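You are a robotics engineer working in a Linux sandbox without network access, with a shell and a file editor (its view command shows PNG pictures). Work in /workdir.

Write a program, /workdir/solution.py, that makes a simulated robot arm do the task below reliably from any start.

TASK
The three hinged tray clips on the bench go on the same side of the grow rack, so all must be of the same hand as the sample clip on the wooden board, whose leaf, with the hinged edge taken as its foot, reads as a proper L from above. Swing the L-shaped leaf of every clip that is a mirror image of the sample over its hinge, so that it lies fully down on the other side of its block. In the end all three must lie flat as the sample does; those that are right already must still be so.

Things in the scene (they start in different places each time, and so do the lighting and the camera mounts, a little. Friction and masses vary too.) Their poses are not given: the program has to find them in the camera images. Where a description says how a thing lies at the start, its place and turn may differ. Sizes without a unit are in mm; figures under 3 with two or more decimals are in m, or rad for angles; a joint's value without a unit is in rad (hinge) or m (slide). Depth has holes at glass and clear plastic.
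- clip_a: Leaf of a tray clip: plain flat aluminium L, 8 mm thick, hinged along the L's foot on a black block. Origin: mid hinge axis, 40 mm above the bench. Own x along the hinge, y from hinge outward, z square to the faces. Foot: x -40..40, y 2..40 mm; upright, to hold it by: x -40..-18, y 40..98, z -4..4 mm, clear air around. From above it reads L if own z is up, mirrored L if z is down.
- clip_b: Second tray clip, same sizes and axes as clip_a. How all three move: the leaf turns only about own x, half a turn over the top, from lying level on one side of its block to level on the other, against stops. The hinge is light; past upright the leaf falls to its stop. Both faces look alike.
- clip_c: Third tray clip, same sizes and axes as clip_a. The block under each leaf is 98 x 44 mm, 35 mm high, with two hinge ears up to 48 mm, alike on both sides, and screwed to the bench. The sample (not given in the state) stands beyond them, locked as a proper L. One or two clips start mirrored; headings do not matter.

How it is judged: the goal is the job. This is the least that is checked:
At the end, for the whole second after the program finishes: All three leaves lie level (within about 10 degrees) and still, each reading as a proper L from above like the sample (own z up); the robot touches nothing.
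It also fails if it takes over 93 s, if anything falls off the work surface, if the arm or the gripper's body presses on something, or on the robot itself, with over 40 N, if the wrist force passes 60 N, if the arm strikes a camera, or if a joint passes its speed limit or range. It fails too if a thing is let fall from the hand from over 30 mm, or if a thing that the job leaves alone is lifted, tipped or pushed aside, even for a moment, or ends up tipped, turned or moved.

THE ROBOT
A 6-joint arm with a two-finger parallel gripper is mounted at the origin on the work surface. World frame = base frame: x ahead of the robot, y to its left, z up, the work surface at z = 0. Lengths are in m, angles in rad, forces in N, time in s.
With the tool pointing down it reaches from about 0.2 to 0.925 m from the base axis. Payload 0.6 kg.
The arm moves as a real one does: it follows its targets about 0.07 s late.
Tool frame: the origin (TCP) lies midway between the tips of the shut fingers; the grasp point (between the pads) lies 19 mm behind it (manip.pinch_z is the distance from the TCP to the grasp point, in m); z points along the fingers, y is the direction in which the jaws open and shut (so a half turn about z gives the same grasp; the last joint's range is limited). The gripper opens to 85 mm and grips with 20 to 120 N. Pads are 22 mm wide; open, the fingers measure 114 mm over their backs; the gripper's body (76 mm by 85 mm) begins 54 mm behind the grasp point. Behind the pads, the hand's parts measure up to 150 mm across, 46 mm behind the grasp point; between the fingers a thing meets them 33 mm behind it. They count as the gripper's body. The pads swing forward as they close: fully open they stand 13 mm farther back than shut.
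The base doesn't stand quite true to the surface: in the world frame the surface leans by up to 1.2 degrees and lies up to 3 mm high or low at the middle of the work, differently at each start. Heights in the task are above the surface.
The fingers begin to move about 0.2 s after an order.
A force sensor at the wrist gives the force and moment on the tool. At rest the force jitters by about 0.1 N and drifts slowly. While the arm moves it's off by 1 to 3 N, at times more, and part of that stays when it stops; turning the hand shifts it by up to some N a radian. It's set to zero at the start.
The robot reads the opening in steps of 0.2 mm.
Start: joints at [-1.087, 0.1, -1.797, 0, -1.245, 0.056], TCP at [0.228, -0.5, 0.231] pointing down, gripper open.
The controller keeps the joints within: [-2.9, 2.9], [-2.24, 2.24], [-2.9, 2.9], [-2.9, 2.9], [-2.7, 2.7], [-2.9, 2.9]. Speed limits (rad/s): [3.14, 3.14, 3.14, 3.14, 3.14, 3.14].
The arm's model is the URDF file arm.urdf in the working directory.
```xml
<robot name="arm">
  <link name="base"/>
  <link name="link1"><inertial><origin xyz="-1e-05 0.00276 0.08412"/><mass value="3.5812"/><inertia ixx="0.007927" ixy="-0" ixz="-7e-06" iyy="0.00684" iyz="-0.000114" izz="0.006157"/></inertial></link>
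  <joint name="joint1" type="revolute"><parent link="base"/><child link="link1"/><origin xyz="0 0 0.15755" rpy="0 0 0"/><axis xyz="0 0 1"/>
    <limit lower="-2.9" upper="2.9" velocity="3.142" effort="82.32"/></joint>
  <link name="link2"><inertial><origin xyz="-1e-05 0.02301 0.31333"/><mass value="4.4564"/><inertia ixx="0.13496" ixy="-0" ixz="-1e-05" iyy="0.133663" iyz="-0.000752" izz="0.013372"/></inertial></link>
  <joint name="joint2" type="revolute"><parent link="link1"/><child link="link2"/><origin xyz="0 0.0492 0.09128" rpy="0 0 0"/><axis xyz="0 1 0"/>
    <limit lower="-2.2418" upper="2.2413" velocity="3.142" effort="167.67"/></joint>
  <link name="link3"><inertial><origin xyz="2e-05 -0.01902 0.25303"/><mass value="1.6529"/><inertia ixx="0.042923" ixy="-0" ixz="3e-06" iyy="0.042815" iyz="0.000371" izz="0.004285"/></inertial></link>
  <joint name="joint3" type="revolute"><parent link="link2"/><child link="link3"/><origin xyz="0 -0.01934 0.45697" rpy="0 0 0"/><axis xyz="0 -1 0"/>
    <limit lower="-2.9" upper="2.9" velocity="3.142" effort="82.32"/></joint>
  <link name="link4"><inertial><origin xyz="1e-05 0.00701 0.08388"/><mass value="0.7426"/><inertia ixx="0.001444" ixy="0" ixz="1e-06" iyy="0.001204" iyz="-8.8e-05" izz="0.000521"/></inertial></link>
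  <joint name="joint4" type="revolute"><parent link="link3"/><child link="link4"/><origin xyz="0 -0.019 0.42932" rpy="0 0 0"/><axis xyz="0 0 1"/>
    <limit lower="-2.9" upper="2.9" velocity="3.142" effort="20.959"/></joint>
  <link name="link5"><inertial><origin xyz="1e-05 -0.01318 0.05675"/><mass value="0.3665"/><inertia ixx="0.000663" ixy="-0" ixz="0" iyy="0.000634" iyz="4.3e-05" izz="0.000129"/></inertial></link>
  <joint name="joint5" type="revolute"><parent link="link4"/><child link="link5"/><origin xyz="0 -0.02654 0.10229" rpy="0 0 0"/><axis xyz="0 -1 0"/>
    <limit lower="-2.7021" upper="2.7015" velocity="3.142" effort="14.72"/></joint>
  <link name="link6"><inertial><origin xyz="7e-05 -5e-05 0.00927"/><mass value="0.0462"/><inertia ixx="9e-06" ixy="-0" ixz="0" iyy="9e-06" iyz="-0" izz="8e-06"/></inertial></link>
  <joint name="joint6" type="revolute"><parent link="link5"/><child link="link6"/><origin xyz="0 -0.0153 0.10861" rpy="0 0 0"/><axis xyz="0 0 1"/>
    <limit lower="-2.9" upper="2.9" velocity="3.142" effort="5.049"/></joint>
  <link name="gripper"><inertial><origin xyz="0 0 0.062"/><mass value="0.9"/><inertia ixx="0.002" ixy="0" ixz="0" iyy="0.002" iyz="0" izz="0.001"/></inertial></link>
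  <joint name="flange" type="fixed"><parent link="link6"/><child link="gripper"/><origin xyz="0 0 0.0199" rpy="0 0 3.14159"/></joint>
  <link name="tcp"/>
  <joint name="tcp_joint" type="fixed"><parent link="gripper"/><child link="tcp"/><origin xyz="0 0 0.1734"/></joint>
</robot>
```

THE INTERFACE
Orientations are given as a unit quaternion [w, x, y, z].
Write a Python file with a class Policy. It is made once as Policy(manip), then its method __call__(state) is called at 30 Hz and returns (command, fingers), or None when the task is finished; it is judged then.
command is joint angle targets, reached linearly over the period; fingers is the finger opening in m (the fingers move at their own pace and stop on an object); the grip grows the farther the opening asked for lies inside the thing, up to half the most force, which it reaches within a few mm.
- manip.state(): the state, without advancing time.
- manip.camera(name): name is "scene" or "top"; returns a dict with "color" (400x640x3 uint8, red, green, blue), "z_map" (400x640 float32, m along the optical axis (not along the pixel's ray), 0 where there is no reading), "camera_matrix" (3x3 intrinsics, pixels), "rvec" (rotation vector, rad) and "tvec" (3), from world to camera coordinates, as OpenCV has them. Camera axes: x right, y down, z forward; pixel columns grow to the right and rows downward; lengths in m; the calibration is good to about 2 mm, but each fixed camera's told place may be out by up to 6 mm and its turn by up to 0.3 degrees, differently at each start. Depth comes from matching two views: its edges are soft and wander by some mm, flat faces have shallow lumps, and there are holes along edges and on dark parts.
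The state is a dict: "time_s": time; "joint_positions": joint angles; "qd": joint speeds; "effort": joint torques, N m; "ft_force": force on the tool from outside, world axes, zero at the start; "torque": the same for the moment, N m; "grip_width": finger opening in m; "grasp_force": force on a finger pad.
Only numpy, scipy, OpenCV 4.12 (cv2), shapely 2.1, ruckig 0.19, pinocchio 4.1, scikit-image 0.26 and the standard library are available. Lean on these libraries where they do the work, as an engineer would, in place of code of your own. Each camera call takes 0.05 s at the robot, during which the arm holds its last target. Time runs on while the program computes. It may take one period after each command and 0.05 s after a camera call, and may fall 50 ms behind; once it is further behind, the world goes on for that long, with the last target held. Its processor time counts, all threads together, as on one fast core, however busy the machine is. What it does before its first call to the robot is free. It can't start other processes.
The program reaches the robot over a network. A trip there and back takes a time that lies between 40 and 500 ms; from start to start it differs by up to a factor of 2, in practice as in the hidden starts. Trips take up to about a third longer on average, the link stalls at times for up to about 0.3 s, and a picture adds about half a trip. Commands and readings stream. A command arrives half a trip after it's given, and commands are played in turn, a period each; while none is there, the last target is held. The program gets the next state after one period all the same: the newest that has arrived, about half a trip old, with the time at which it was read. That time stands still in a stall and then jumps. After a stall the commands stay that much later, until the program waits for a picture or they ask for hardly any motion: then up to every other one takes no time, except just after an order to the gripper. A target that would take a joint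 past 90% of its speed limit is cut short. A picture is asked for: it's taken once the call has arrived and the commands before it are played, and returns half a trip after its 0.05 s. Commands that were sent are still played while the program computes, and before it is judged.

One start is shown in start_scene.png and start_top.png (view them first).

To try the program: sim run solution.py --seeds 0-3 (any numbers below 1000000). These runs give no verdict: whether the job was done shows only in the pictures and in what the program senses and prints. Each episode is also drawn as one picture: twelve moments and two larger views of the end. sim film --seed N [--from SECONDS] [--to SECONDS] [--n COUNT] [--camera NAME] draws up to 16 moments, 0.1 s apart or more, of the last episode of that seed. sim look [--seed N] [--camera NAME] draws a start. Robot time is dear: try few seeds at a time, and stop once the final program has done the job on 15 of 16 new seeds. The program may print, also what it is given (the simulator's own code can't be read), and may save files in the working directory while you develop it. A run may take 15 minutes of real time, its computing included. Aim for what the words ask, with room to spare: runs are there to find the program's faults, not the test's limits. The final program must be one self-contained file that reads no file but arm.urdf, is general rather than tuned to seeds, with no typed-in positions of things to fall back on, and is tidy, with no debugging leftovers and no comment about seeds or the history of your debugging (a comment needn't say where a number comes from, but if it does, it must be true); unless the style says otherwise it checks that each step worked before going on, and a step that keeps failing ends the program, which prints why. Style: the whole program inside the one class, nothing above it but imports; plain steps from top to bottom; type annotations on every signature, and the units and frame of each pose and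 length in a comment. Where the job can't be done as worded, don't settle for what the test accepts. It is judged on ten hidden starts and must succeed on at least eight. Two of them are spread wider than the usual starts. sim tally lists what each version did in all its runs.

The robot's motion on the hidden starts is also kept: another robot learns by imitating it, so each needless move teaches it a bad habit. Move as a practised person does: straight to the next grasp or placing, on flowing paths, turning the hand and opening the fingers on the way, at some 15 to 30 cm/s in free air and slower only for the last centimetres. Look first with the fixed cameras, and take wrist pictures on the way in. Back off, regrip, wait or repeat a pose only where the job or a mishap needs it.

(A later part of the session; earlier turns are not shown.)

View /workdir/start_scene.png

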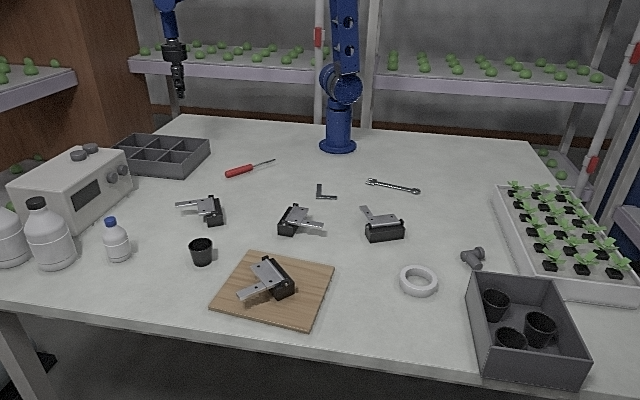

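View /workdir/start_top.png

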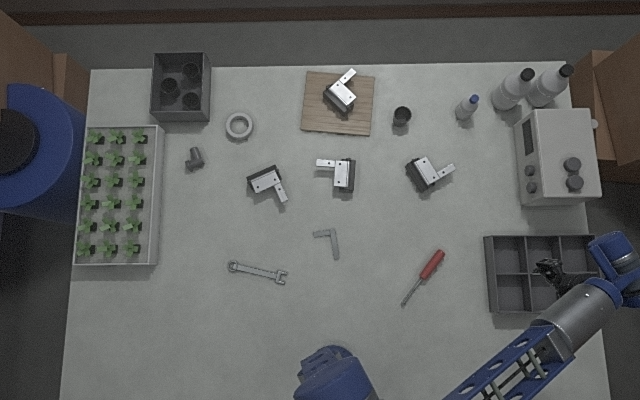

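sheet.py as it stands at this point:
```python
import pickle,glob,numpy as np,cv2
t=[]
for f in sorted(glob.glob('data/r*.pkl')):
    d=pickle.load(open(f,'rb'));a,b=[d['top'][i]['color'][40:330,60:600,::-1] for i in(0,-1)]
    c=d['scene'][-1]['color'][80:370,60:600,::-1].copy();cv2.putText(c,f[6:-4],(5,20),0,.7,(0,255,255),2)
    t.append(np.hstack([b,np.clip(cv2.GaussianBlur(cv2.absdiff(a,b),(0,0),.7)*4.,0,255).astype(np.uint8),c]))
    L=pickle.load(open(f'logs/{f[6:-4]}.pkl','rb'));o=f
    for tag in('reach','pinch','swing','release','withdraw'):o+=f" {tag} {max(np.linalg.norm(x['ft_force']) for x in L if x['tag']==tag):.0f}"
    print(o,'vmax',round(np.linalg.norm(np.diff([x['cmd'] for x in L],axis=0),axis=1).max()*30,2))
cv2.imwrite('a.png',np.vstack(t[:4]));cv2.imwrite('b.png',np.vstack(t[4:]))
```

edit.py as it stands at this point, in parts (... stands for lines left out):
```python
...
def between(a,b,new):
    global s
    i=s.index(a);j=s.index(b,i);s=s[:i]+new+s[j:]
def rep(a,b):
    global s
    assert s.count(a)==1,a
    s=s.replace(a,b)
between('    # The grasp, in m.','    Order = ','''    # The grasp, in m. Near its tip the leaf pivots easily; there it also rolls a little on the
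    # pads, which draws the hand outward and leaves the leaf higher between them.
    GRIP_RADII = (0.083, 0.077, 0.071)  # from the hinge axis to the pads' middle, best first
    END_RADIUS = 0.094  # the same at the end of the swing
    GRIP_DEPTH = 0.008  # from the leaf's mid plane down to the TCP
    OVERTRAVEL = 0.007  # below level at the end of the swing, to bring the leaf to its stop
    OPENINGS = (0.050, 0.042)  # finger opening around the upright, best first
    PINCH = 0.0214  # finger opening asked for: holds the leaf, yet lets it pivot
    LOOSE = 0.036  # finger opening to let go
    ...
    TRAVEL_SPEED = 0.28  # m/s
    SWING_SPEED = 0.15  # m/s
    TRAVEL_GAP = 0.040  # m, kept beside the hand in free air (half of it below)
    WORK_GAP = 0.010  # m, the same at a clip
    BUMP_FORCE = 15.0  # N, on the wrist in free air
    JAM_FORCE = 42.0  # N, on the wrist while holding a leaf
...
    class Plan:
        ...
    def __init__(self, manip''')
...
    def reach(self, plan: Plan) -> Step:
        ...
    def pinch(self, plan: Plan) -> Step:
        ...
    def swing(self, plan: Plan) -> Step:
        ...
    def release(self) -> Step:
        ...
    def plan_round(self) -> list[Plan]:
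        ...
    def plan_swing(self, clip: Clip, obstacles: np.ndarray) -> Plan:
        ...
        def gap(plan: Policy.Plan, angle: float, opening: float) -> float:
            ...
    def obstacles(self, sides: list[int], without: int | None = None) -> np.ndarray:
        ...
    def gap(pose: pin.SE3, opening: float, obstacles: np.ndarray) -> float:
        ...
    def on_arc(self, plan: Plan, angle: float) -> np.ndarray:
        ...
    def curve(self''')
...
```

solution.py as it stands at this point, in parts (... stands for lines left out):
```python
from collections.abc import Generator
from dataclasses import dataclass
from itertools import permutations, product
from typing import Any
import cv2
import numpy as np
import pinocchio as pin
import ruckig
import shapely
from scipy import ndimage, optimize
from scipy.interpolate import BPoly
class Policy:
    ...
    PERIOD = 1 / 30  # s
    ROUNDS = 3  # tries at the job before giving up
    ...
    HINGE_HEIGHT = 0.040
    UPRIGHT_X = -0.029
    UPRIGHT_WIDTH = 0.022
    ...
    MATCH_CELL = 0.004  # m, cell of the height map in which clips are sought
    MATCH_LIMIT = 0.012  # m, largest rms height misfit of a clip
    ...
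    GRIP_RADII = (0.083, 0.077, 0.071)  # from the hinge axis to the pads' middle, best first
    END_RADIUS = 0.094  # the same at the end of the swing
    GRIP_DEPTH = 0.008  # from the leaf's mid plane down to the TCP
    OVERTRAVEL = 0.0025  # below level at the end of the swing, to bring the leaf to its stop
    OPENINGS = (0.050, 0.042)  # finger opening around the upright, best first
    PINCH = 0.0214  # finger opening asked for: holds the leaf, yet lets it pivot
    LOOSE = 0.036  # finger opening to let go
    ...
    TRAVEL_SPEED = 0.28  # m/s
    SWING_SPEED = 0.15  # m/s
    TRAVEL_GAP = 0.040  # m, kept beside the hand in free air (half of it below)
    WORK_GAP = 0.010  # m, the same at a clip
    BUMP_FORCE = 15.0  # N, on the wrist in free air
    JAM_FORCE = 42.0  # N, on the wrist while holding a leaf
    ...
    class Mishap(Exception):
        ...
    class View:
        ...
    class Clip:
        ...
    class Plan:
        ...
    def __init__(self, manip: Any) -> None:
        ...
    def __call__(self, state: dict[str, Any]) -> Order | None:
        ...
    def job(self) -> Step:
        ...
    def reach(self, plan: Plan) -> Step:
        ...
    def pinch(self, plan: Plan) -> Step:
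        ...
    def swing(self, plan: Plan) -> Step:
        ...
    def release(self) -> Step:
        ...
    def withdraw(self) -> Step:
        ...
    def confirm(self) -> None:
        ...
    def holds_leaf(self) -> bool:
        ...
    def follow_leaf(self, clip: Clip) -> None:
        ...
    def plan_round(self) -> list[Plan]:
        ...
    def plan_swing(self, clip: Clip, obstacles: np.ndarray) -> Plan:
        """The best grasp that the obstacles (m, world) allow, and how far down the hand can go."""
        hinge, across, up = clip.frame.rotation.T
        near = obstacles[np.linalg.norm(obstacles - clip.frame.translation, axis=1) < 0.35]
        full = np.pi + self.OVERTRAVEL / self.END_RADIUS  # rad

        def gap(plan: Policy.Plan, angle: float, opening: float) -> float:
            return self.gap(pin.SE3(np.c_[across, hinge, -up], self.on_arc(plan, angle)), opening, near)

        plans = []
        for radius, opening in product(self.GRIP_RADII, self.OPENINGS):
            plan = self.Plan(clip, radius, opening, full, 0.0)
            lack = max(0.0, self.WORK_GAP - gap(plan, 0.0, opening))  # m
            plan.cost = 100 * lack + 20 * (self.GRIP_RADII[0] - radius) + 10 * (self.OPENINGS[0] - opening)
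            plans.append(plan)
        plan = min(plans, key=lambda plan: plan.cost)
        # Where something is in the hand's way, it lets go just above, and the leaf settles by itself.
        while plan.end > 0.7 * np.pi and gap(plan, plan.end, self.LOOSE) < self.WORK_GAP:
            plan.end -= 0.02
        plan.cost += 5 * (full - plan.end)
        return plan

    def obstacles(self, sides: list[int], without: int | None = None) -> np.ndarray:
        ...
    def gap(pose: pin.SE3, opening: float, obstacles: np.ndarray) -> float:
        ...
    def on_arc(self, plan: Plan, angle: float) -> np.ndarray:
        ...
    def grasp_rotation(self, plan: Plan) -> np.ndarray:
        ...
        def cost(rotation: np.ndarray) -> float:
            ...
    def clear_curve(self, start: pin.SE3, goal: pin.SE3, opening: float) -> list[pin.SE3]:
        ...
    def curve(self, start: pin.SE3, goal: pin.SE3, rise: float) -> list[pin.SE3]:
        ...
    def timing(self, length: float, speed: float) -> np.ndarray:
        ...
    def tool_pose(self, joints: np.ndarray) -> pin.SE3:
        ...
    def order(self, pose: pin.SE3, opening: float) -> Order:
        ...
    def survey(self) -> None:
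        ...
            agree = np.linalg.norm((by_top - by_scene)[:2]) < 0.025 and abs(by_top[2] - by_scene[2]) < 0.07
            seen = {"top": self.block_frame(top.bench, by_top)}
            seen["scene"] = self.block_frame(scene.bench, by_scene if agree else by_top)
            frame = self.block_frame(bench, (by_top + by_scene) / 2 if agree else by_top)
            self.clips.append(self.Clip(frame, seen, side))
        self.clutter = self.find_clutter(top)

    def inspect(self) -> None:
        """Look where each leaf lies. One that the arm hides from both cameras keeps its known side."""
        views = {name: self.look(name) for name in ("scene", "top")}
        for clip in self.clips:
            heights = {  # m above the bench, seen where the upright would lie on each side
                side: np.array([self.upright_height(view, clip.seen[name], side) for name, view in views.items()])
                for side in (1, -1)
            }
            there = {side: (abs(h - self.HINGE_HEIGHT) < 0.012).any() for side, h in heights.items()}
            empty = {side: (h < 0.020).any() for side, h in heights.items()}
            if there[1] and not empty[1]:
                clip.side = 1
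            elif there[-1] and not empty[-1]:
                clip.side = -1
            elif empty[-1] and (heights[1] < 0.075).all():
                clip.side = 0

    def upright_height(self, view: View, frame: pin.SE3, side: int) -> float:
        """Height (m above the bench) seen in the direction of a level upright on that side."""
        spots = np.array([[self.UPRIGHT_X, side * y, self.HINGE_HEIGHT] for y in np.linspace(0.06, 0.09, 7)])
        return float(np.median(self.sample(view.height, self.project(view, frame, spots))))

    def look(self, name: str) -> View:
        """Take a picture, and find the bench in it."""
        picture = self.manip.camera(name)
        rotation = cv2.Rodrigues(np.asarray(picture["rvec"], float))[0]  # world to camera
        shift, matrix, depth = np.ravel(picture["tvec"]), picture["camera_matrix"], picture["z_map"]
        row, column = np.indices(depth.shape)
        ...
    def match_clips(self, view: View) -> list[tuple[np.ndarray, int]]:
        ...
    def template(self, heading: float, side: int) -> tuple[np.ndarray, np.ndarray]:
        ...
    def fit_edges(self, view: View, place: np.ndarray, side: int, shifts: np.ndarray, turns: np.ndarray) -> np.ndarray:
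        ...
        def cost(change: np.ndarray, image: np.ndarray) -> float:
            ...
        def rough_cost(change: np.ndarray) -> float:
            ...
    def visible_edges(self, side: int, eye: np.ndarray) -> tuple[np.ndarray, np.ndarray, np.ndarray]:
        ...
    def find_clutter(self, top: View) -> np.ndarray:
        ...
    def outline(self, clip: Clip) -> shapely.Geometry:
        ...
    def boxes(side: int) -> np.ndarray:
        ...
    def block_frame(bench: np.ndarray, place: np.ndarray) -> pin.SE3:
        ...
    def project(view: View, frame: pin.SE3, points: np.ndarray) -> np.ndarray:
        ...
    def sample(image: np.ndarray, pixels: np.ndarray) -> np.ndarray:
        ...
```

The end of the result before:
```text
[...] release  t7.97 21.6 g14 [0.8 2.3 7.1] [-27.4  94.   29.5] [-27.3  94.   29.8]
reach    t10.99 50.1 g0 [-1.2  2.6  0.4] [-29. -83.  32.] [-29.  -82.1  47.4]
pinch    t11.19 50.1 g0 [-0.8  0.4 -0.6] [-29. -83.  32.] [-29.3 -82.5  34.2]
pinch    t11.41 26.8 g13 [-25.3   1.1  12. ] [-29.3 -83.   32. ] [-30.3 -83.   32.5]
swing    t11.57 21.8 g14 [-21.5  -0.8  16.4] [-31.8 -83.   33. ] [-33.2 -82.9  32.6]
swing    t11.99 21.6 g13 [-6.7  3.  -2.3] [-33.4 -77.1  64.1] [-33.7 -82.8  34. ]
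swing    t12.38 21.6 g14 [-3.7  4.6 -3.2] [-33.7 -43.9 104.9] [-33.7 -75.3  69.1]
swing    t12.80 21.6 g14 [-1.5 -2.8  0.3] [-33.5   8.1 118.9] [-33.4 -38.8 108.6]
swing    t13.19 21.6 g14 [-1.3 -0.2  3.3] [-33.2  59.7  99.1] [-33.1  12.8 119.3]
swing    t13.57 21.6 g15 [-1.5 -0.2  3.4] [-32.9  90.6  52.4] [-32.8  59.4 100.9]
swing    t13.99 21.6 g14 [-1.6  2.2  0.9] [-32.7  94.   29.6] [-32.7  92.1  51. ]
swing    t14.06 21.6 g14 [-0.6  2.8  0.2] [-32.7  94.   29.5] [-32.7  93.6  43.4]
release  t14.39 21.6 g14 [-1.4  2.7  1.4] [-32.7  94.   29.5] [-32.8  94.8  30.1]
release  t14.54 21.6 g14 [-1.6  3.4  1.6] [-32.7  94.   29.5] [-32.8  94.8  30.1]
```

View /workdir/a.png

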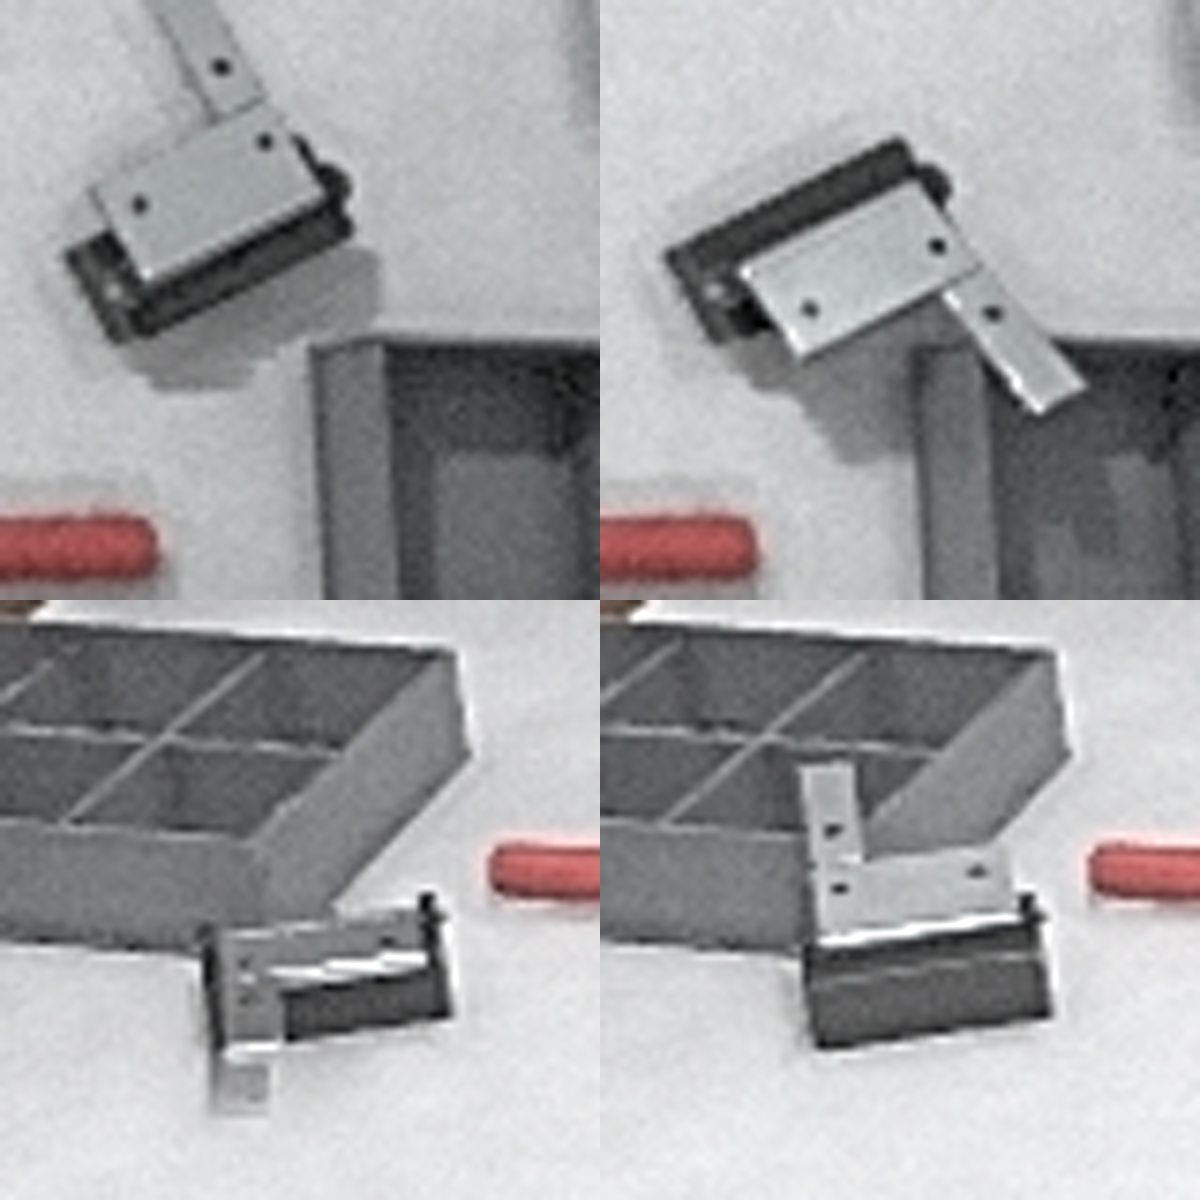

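```bash
cd /workdir; cat > edit6.py <<'E'
exec(open('edit.py').read().split("between('    # The grasp")[0])
rep("""        # Where something is in the hand's way, it lets go just above, and the leaf settles by itself.
""","""        # Where something is in the leaf's or the hand's way, it lets go just above, and the leaf settles.
        x, y, z = ((near - clip.frame.translation) @ clip.frame.rotation).T  # m, block
        for (x0, x1), (y0, y1), (z0, _) in self.boxes(1)[1:3]:
            under = (x0 < x) & (x < x1) & (max(y0, 0.02) < y) & (y < y1) & (z > z0)
            if under.any():
                plan.end = min(plan.end, np.pi - np.arctan2(z - z0 + 0.008, y)[under].max())
""")
between("    def inspect(","    def look(",'''    def inspect(self) -> None:
        """Look where each leaf lies. One that the arm hides from both cameras keeps its known side."""
        views = {name: self.look(name) for name in ("scene", "top")}
        for clip in self.clips:
            proper = self.upright_heights(views, clip, 0.060, 0.090)
            mirrored = self.upright_heights(views, clip, -0.060, -0.090)
            root = self.upright_heights(views, clip, 0.035, 0.060)
            if (abs(mirrored - self.HINGE_HEIGHT) < 0.012).any() and proper.min() < 0.020 < mirrored.min():
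                clip.side = -1
            elif (abs(root - self.HINGE_HEIGHT) < 0.009).any() and mirrored.min() < 0.020 < proper.min():
                clip.side = 1
            elif (abs(root - self.HINGE_HEIGHT) > 0.009).all() and root.min() < 0.075:
                clip.side = 0

    def upright_heights(self, views: dict[str, View], clip: Clip, start: float, stop: float) -> np.ndarray:
        """Height (m above the bench) each camera sees towards a level upright, between two y (m, block)."""
        spots = np.array([[self.UPRIGHT_X, y, self.HINGE_HEIGHT] for y in np.linspace(start, stop, 7)])
        return np.array([
            np.median(self.sample(view.height, self.project(view, clip.seen[name], spots)))
            for name, view in views.items()
        ])

''')
open('solution.py','w').write(s)
w=open('wrap.txt').read().replace("upright_height(","upright_heights(").replace("[round(h*1e3)]","[(h*1e3).round().astype(int).tolist()]");open('wrap.txt','w').write(w)
E
python edit6.py; cat > chk.py <<'E'
import pickle,glob,numpy as np
from solution import Policy
class M:
    i=0
    def __init__(s,d):s.d=d
    def state(s):return s.d['state']
    def camera(s,n):return s.d[n][s.i]
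for f in sorted(glob.glob('data/*.pkl')):
    m=M(pickle.load(open(f,'rb')));P=Policy(m);P.survey();s=[c.side for c in P.clips];e=[round(np.degrees(p.end)) for p in P.plan_round()]
    for c in P.clips:c.side=9
    P.inspect();a=[c.side for c in P.clips]
    if f[5]=='r':
        m.i=-1
        for c in P.clips:c.side=9
        P.inspect();V={n:P.look(n) for n in('scene','top')};print(f,s==a,e,[c.side for c in P.clips],[(P.upright_heights(V,c,.035,.06)*1e3).round().tolist() for c in P.clips])
    elif s!=a or min(e)<181:print(f,s,a,e)
E
python chk.py
```

```text
data/p32341.pkl [1, -1, -1] [1, -1, -1] [156, 182]
data/r10439.pkl True [182, 182] [1, 1, 1] [[42.0, 44.0], [44.0, 44.0], [39.0, 40.0]]
data/r11526.pkl False [160, 182] [1, 1, 0] [[39.0, 43.0], [43.0, 474.0], [55.0, 58.0]]
data/r11749.pkl True [182] [1, 1, 1] [[39.0, 500.0], [40.0, 43.0], [45.0, 43.0]]
data/r12929.pkl True [182] [1, 1, 1] [[42.0, 43.0], [45.0, 40.0], [42.0, 42.0]]
data/r14503.pkl True [182] [1, 1, 1] [[39.0, 40.0], [41.0, 45.0], [43.0, 43.0]]
data/r26493.pkl True [182, 182] [1, 1, 1] [[43.0, 43.0], [45.0, 43.0], [47.0, 269.0]]
data/r5587.pkl True [182, 182] [1, 1, 1] [[43.0, 43.0], [44.0, 42.0], [39.0, 46.0]]
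data/r942.pkl True [182, 182] [1, 1, 1] [[42.0, 45.0], [36.0, 43.0], [43.0, 42.0]]
```

```bash
cd /workdir; sed -i 's/min() < 0.020 < /min() < 0.030 < /' solution.py; cat solution.py wrap.txt > dev.py; sim run dev.py --seeds 105 | grep -v drawn; rm -f logs/* data/r*;  sim run dev.py --seeds 200-207 | grep -v -e drawn -e printed; python sheet.py
```

View /workdir/a.png

View /workdir/b.png

```text
seed 105: ran (19.27 s, 0.95 s of it while the program computed)
  peaks (forces smoothed over 0.04 s; joint_speed as a share of its limit): {'wrist_N': 15.95, 'joint_speed': 0.22}
  printed:
    Giving up: the leaf at [0.42, -0.414] (m, world) does not lie level.
    log 11526 [[38, 42], [3, 1], [39, 43], [42, 461], [1, 176], [43, 474], [61, 44], [13, 0], [55, 58]]
1 run
seed 200: ran (13.48 s, 0.88 s of it while the program computed)
  peaks (forces smoothed over 0.04 s; joint_speed as a share of its limit): {'wrist_N': 13.37, 'joint_speed': 0.27}
    Done: all three leaves lie as a proper L.
    log 70482 [[44, 43], [-3, 0], [45, 46], [43, 41], [0, 1], [43, 42], [40, 43], [2, -2], [38, 45]]
seed 201: ran (11.43 s, 0.9 s of it while the program computed)
  peaks (forces smoothed over 0.04 s; joint_speed as a share of its limit): {'wrist_N': 8.99, 'joint_speed': 0.17}
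    Done: all three leaves lie as a proper L.
    log 37441 [[39, 248], [1, 1], [34, 69], [42, 46], [0, 487], [44, 45], [40, 42], [19, 0], [41, 42]]
seed 202: ran (12.41 s, 0.88 s of it while the program computed)
  peaks (forces smoothed over 0.04 s; joint_speed as a share of its limit): {'wrist_N': 8.5, 'joint_speed': 0.16}
    Done: all three leaves lie as a proper L.
    log 25430 [[41, 44], [6, -1], [42, 44], [42, 42], [0, 0], [40, 42], [43, 218], [-1, 4], [45, 303]]
seed 203: ran (12.06 s, 0.86 s of it while the program computed)
  peaks (forces smoothed over 0.04 s; joint_speed as a share of its limit): {'wrist_N': 11.52, 'joint_speed': 0.22}
    Done: all three leaves lie as a proper L.
    log 23523 [[42, 43], [52, -3], [42, 42], [44, 44], [-1, -1], [46, 43], [44, 42], [4, -2], [45, 44]]
seed 204: ran (18.48 s, 0.88 s of it while the program computed)
  peaks (forces smoothed over 0.04 s; joint_speed as a share of its limit): {'wrist_N': 15.43, 'joint_speed': 0.18}
    Done: all three leaves lie as a proper L.
    log 7738 [[42, 44], [-1, -1], [42, 44], [45, 41], [5, 20], [46, 46], [42, 42], [-2, 2], [41, 43]]
seed 205: ran (17.12 s, 0.86 s of it while the program computed)
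  peaks (forces smoothed over 0.04 s; joint_speed as a share of its limit): {'wrist_N': 9.58, 'joint_speed': 0.2}
    Done: all three leaves lie as a proper L.
    log 4049 [[41, 537], [5, 458], [42, 526], [39, 559], [0, 449], [40, 564], [44, 43], [1, 1], [43, 44]]
seed 206: ran (18.22 s, 0.92 s of it while the program computed)
  peaks (forces smoothed over 0.04 s; joint_speed as a share of its limit): {'wrist_N': 9.47, 'joint_speed': 0.19}
    Done: all three leaves lie as a proper L.
    log 23770 [[44, 43], [6, 3], [43, 42], [39, 347], [1, -3], [43, 201], [45, 41], [-2, 0], [43, 44]]
seed 207: ran (11.78 s, 0.88 s of it while the program computed)
  peaks (forces smoothed over 0.04 s; joint_speed as a share of its limit): {'wrist_N': 12.32, 'joint_speed': 0.15}
    Done: all three leaves lie as a proper L.
    log 7915 [[44, 40], [1, 2], [45, 43], [43, 526], [-1, 2], [41, 525], [44, 41], [7, -1], [46, 44]]
8 run
data/r23523.pkl reach 3 pinch 2 swing 18 release 6 withdraw 2 vmax 0.26
data/r23770.pkl reach 3 pinch 11 swing 11 release 7 withdraw 2 vmax 0.25
data/r25430.pkl reach 4 pinch 8 swing 9 release 7 withdraw 2 vmax 0.27
data/r37441.pkl reach 4 pinch 1 swing 10 release 4 withdraw 2 vmax 0.28
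data/r4049.pkl reach 3 pinch 4 swing 15 release 7 withdraw 2 vmax 0.27
data/r70482.pkl reach 4 pinch 9 swing 8 release 14 withdraw 2 vmax 0.27
data/r7738.pkl reach 4 pinch 2 swing 13 release 15 withdraw 2 vmax 0.27
data/r7915.pkl reach 2 pinch 15 swing 14 release 6 withdraw 3 vmax 0.28
```

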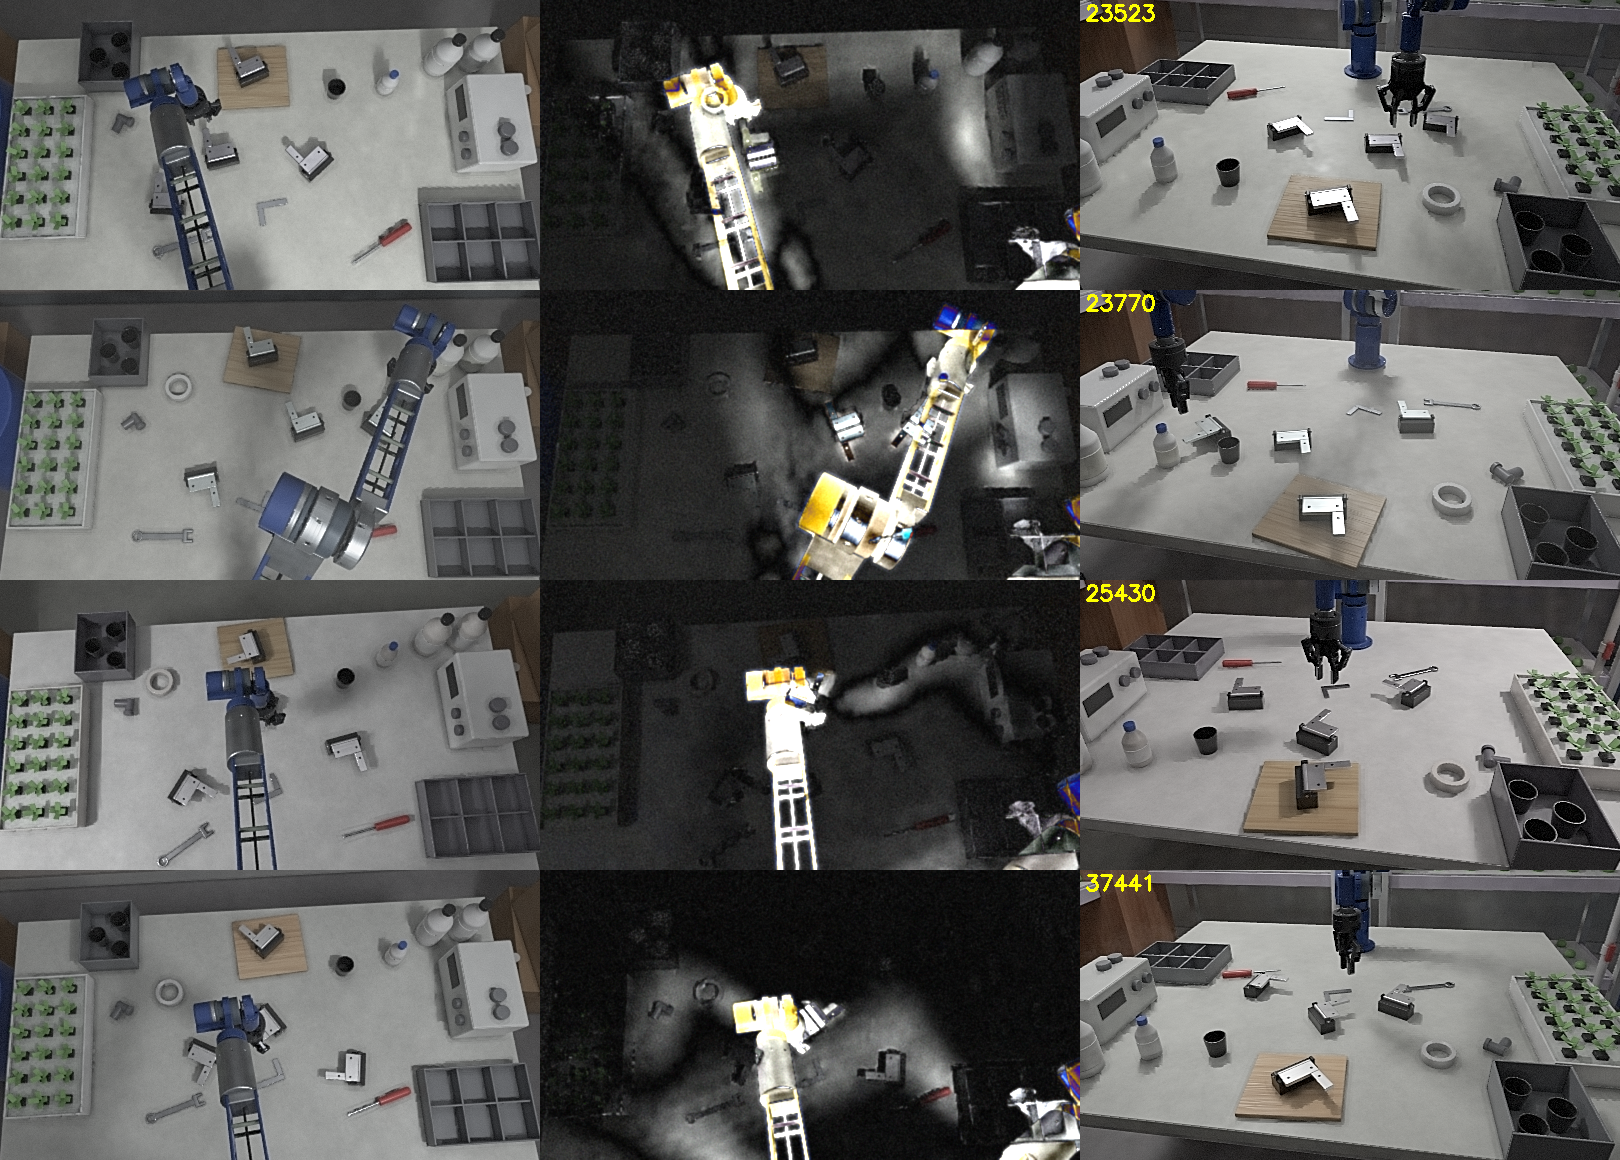

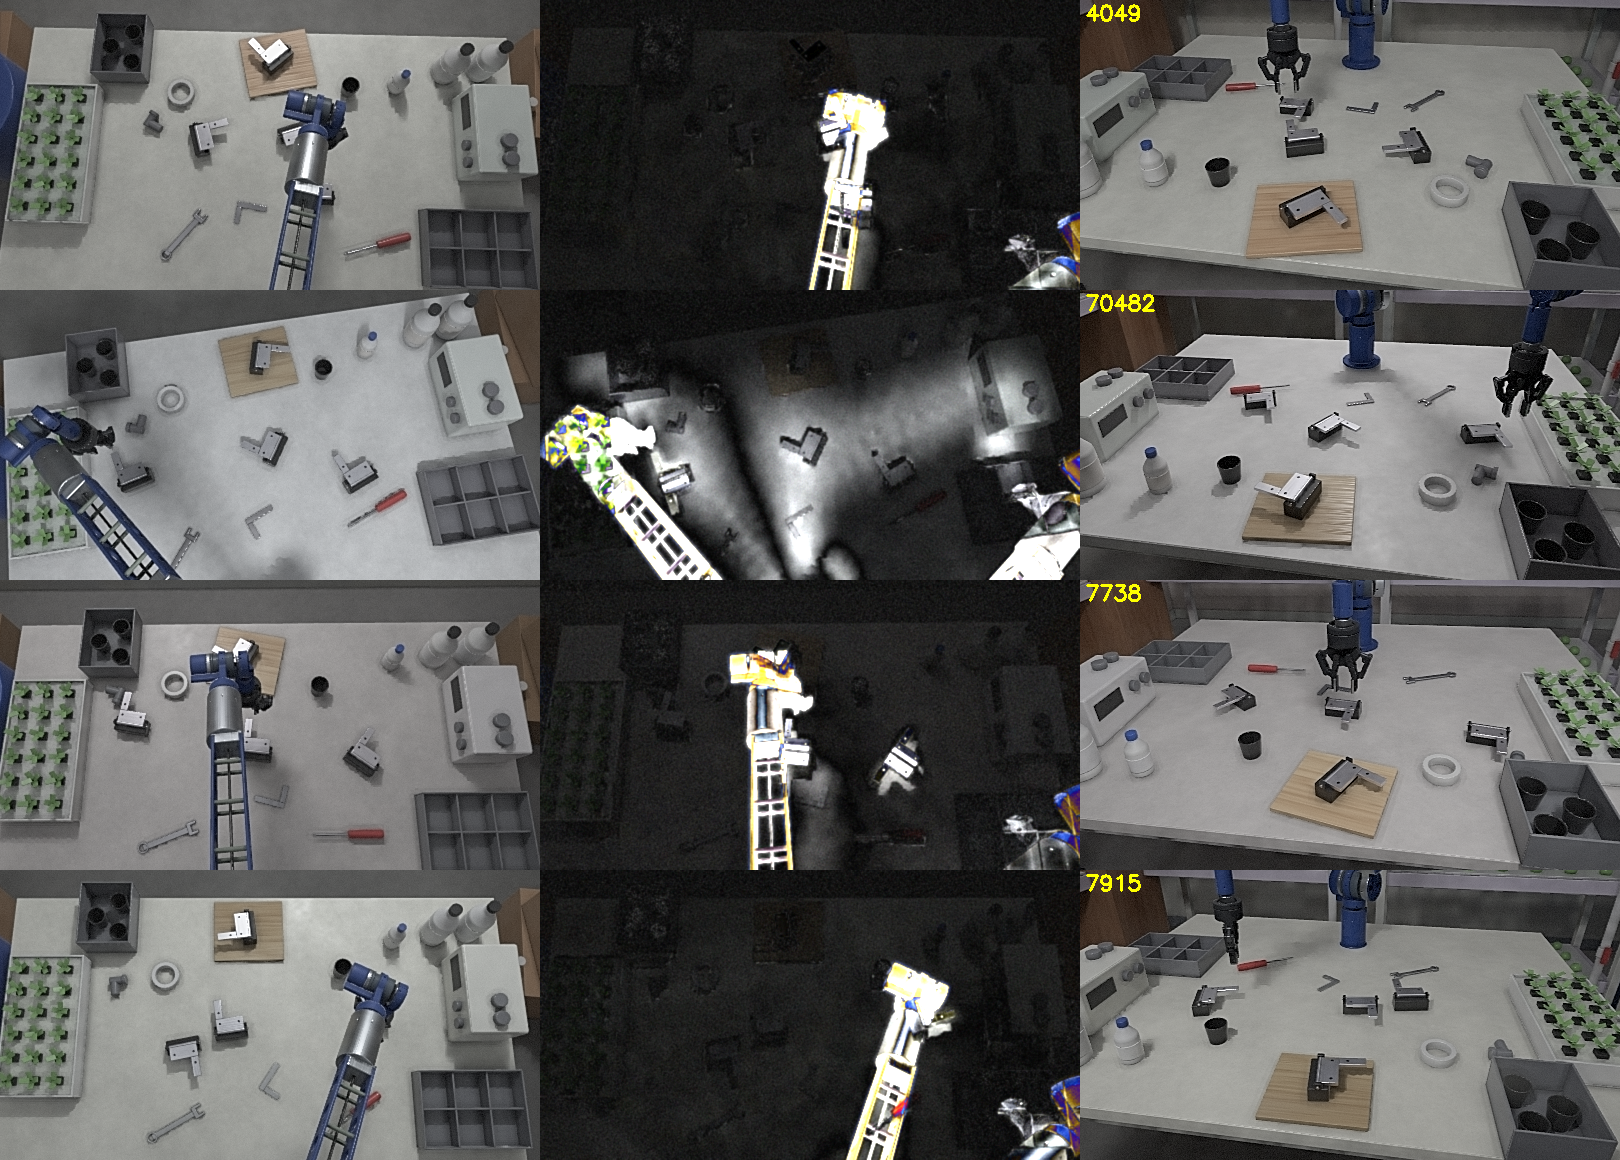

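```bash
cd /workdir; sim run solution.py --seeds 208-215 | grep -v printed | tee out.txt | grep -v drawn; python - <<'E'
import cv2,re,numpy as np
f=re.findall(r'picture: (\S+)',open('out.txt').read());t=[cv2.imread(x)[675:] for x in f]
cv2.imwrite('a.png',np.vstack([x[40:400] for x in t[:4]]));cv2.imwrite('b.png',np.vstack([x[40:400] for x in t[4:]]))
E
```

View /workdir/a.png

View /workdir/b.png

```text
seed 208: ran (17.24 s, 0.89 s of it while the program computed)
  peaks (forces smoothed over 0.04 s; joint_speed as a share of its limit): {'wrist_N': 10.16, 'joint_speed': 0.29}
    Done: all three leaves lie as a proper L.
seed 209: ran (11.83 s, 0.85 s of it while the program computed)
  peaks (forces smoothed over 0.04 s; joint_speed as a share of its limit): {'wrist_N': 6.0, 'joint_speed': 0.16}
    Done: all three leaves lie as a proper L.
seed 210: ran (11.66 s, 0.87 s of it while the program computed)
  peaks (forces smoothed over 0.04 s; joint_speed as a share of its limit): {'wrist_N': 16.9, 'joint_speed': 0.17}
    Done: all three leaves lie as a proper L.
seed 211: ran (19.07 s, 0.87 s of it while the program computed)
  peaks (forces smoothed over 0.04 s; joint_speed as a share of its limit): {'wrist_N': 17.92, 'joint_speed': 0.27}
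    Done: all three leaves lie as a proper L.
seed 212: ran (19.63 s, 0.96 s of it while the program computed)
  peaks (forces smoothed over 0.04 s; joint_speed as a share of its limit): {'wrist_N': 13.04, 'joint_speed': 0.22}
    Done: all three leaves lie as a proper L.
seed 213: ran (16.26 s, 0.94 s of it while the program computed)
  peaks (forces smoothed over 0.04 s; joint_speed as a share of its limit): {'wrist_N': 12.93, 'joint_speed': 0.25}
    Done: all three leaves lie as a proper L.
seed 214: ran (17.73 s, 0.88 s of it while the program computed)
  peaks (forces smoothed over 0.04 s; joint_speed as a share of its limit): {'wrist_N': 10.11, 'joint_speed': 0.3}
    Mishap: the path leaves the arm's reach.
    Mishap: the path leaves the arm's reach.
    Mishap: the path leaves the arm's reach.
    Giving up: the leaf at [0.424, 0.343] (m, world) is still mirrored after 3 tries.
seed 215: ran (20.11 s, 0.82 s of it while the program computed)
  peaks (forces smoothed over 0.04 s; joint_speed as a share of its limit): {'wrist_N': 10.96, 'joint_speed': 0.41}
    Done: all three leaves lie as a proper L.
8 run
```

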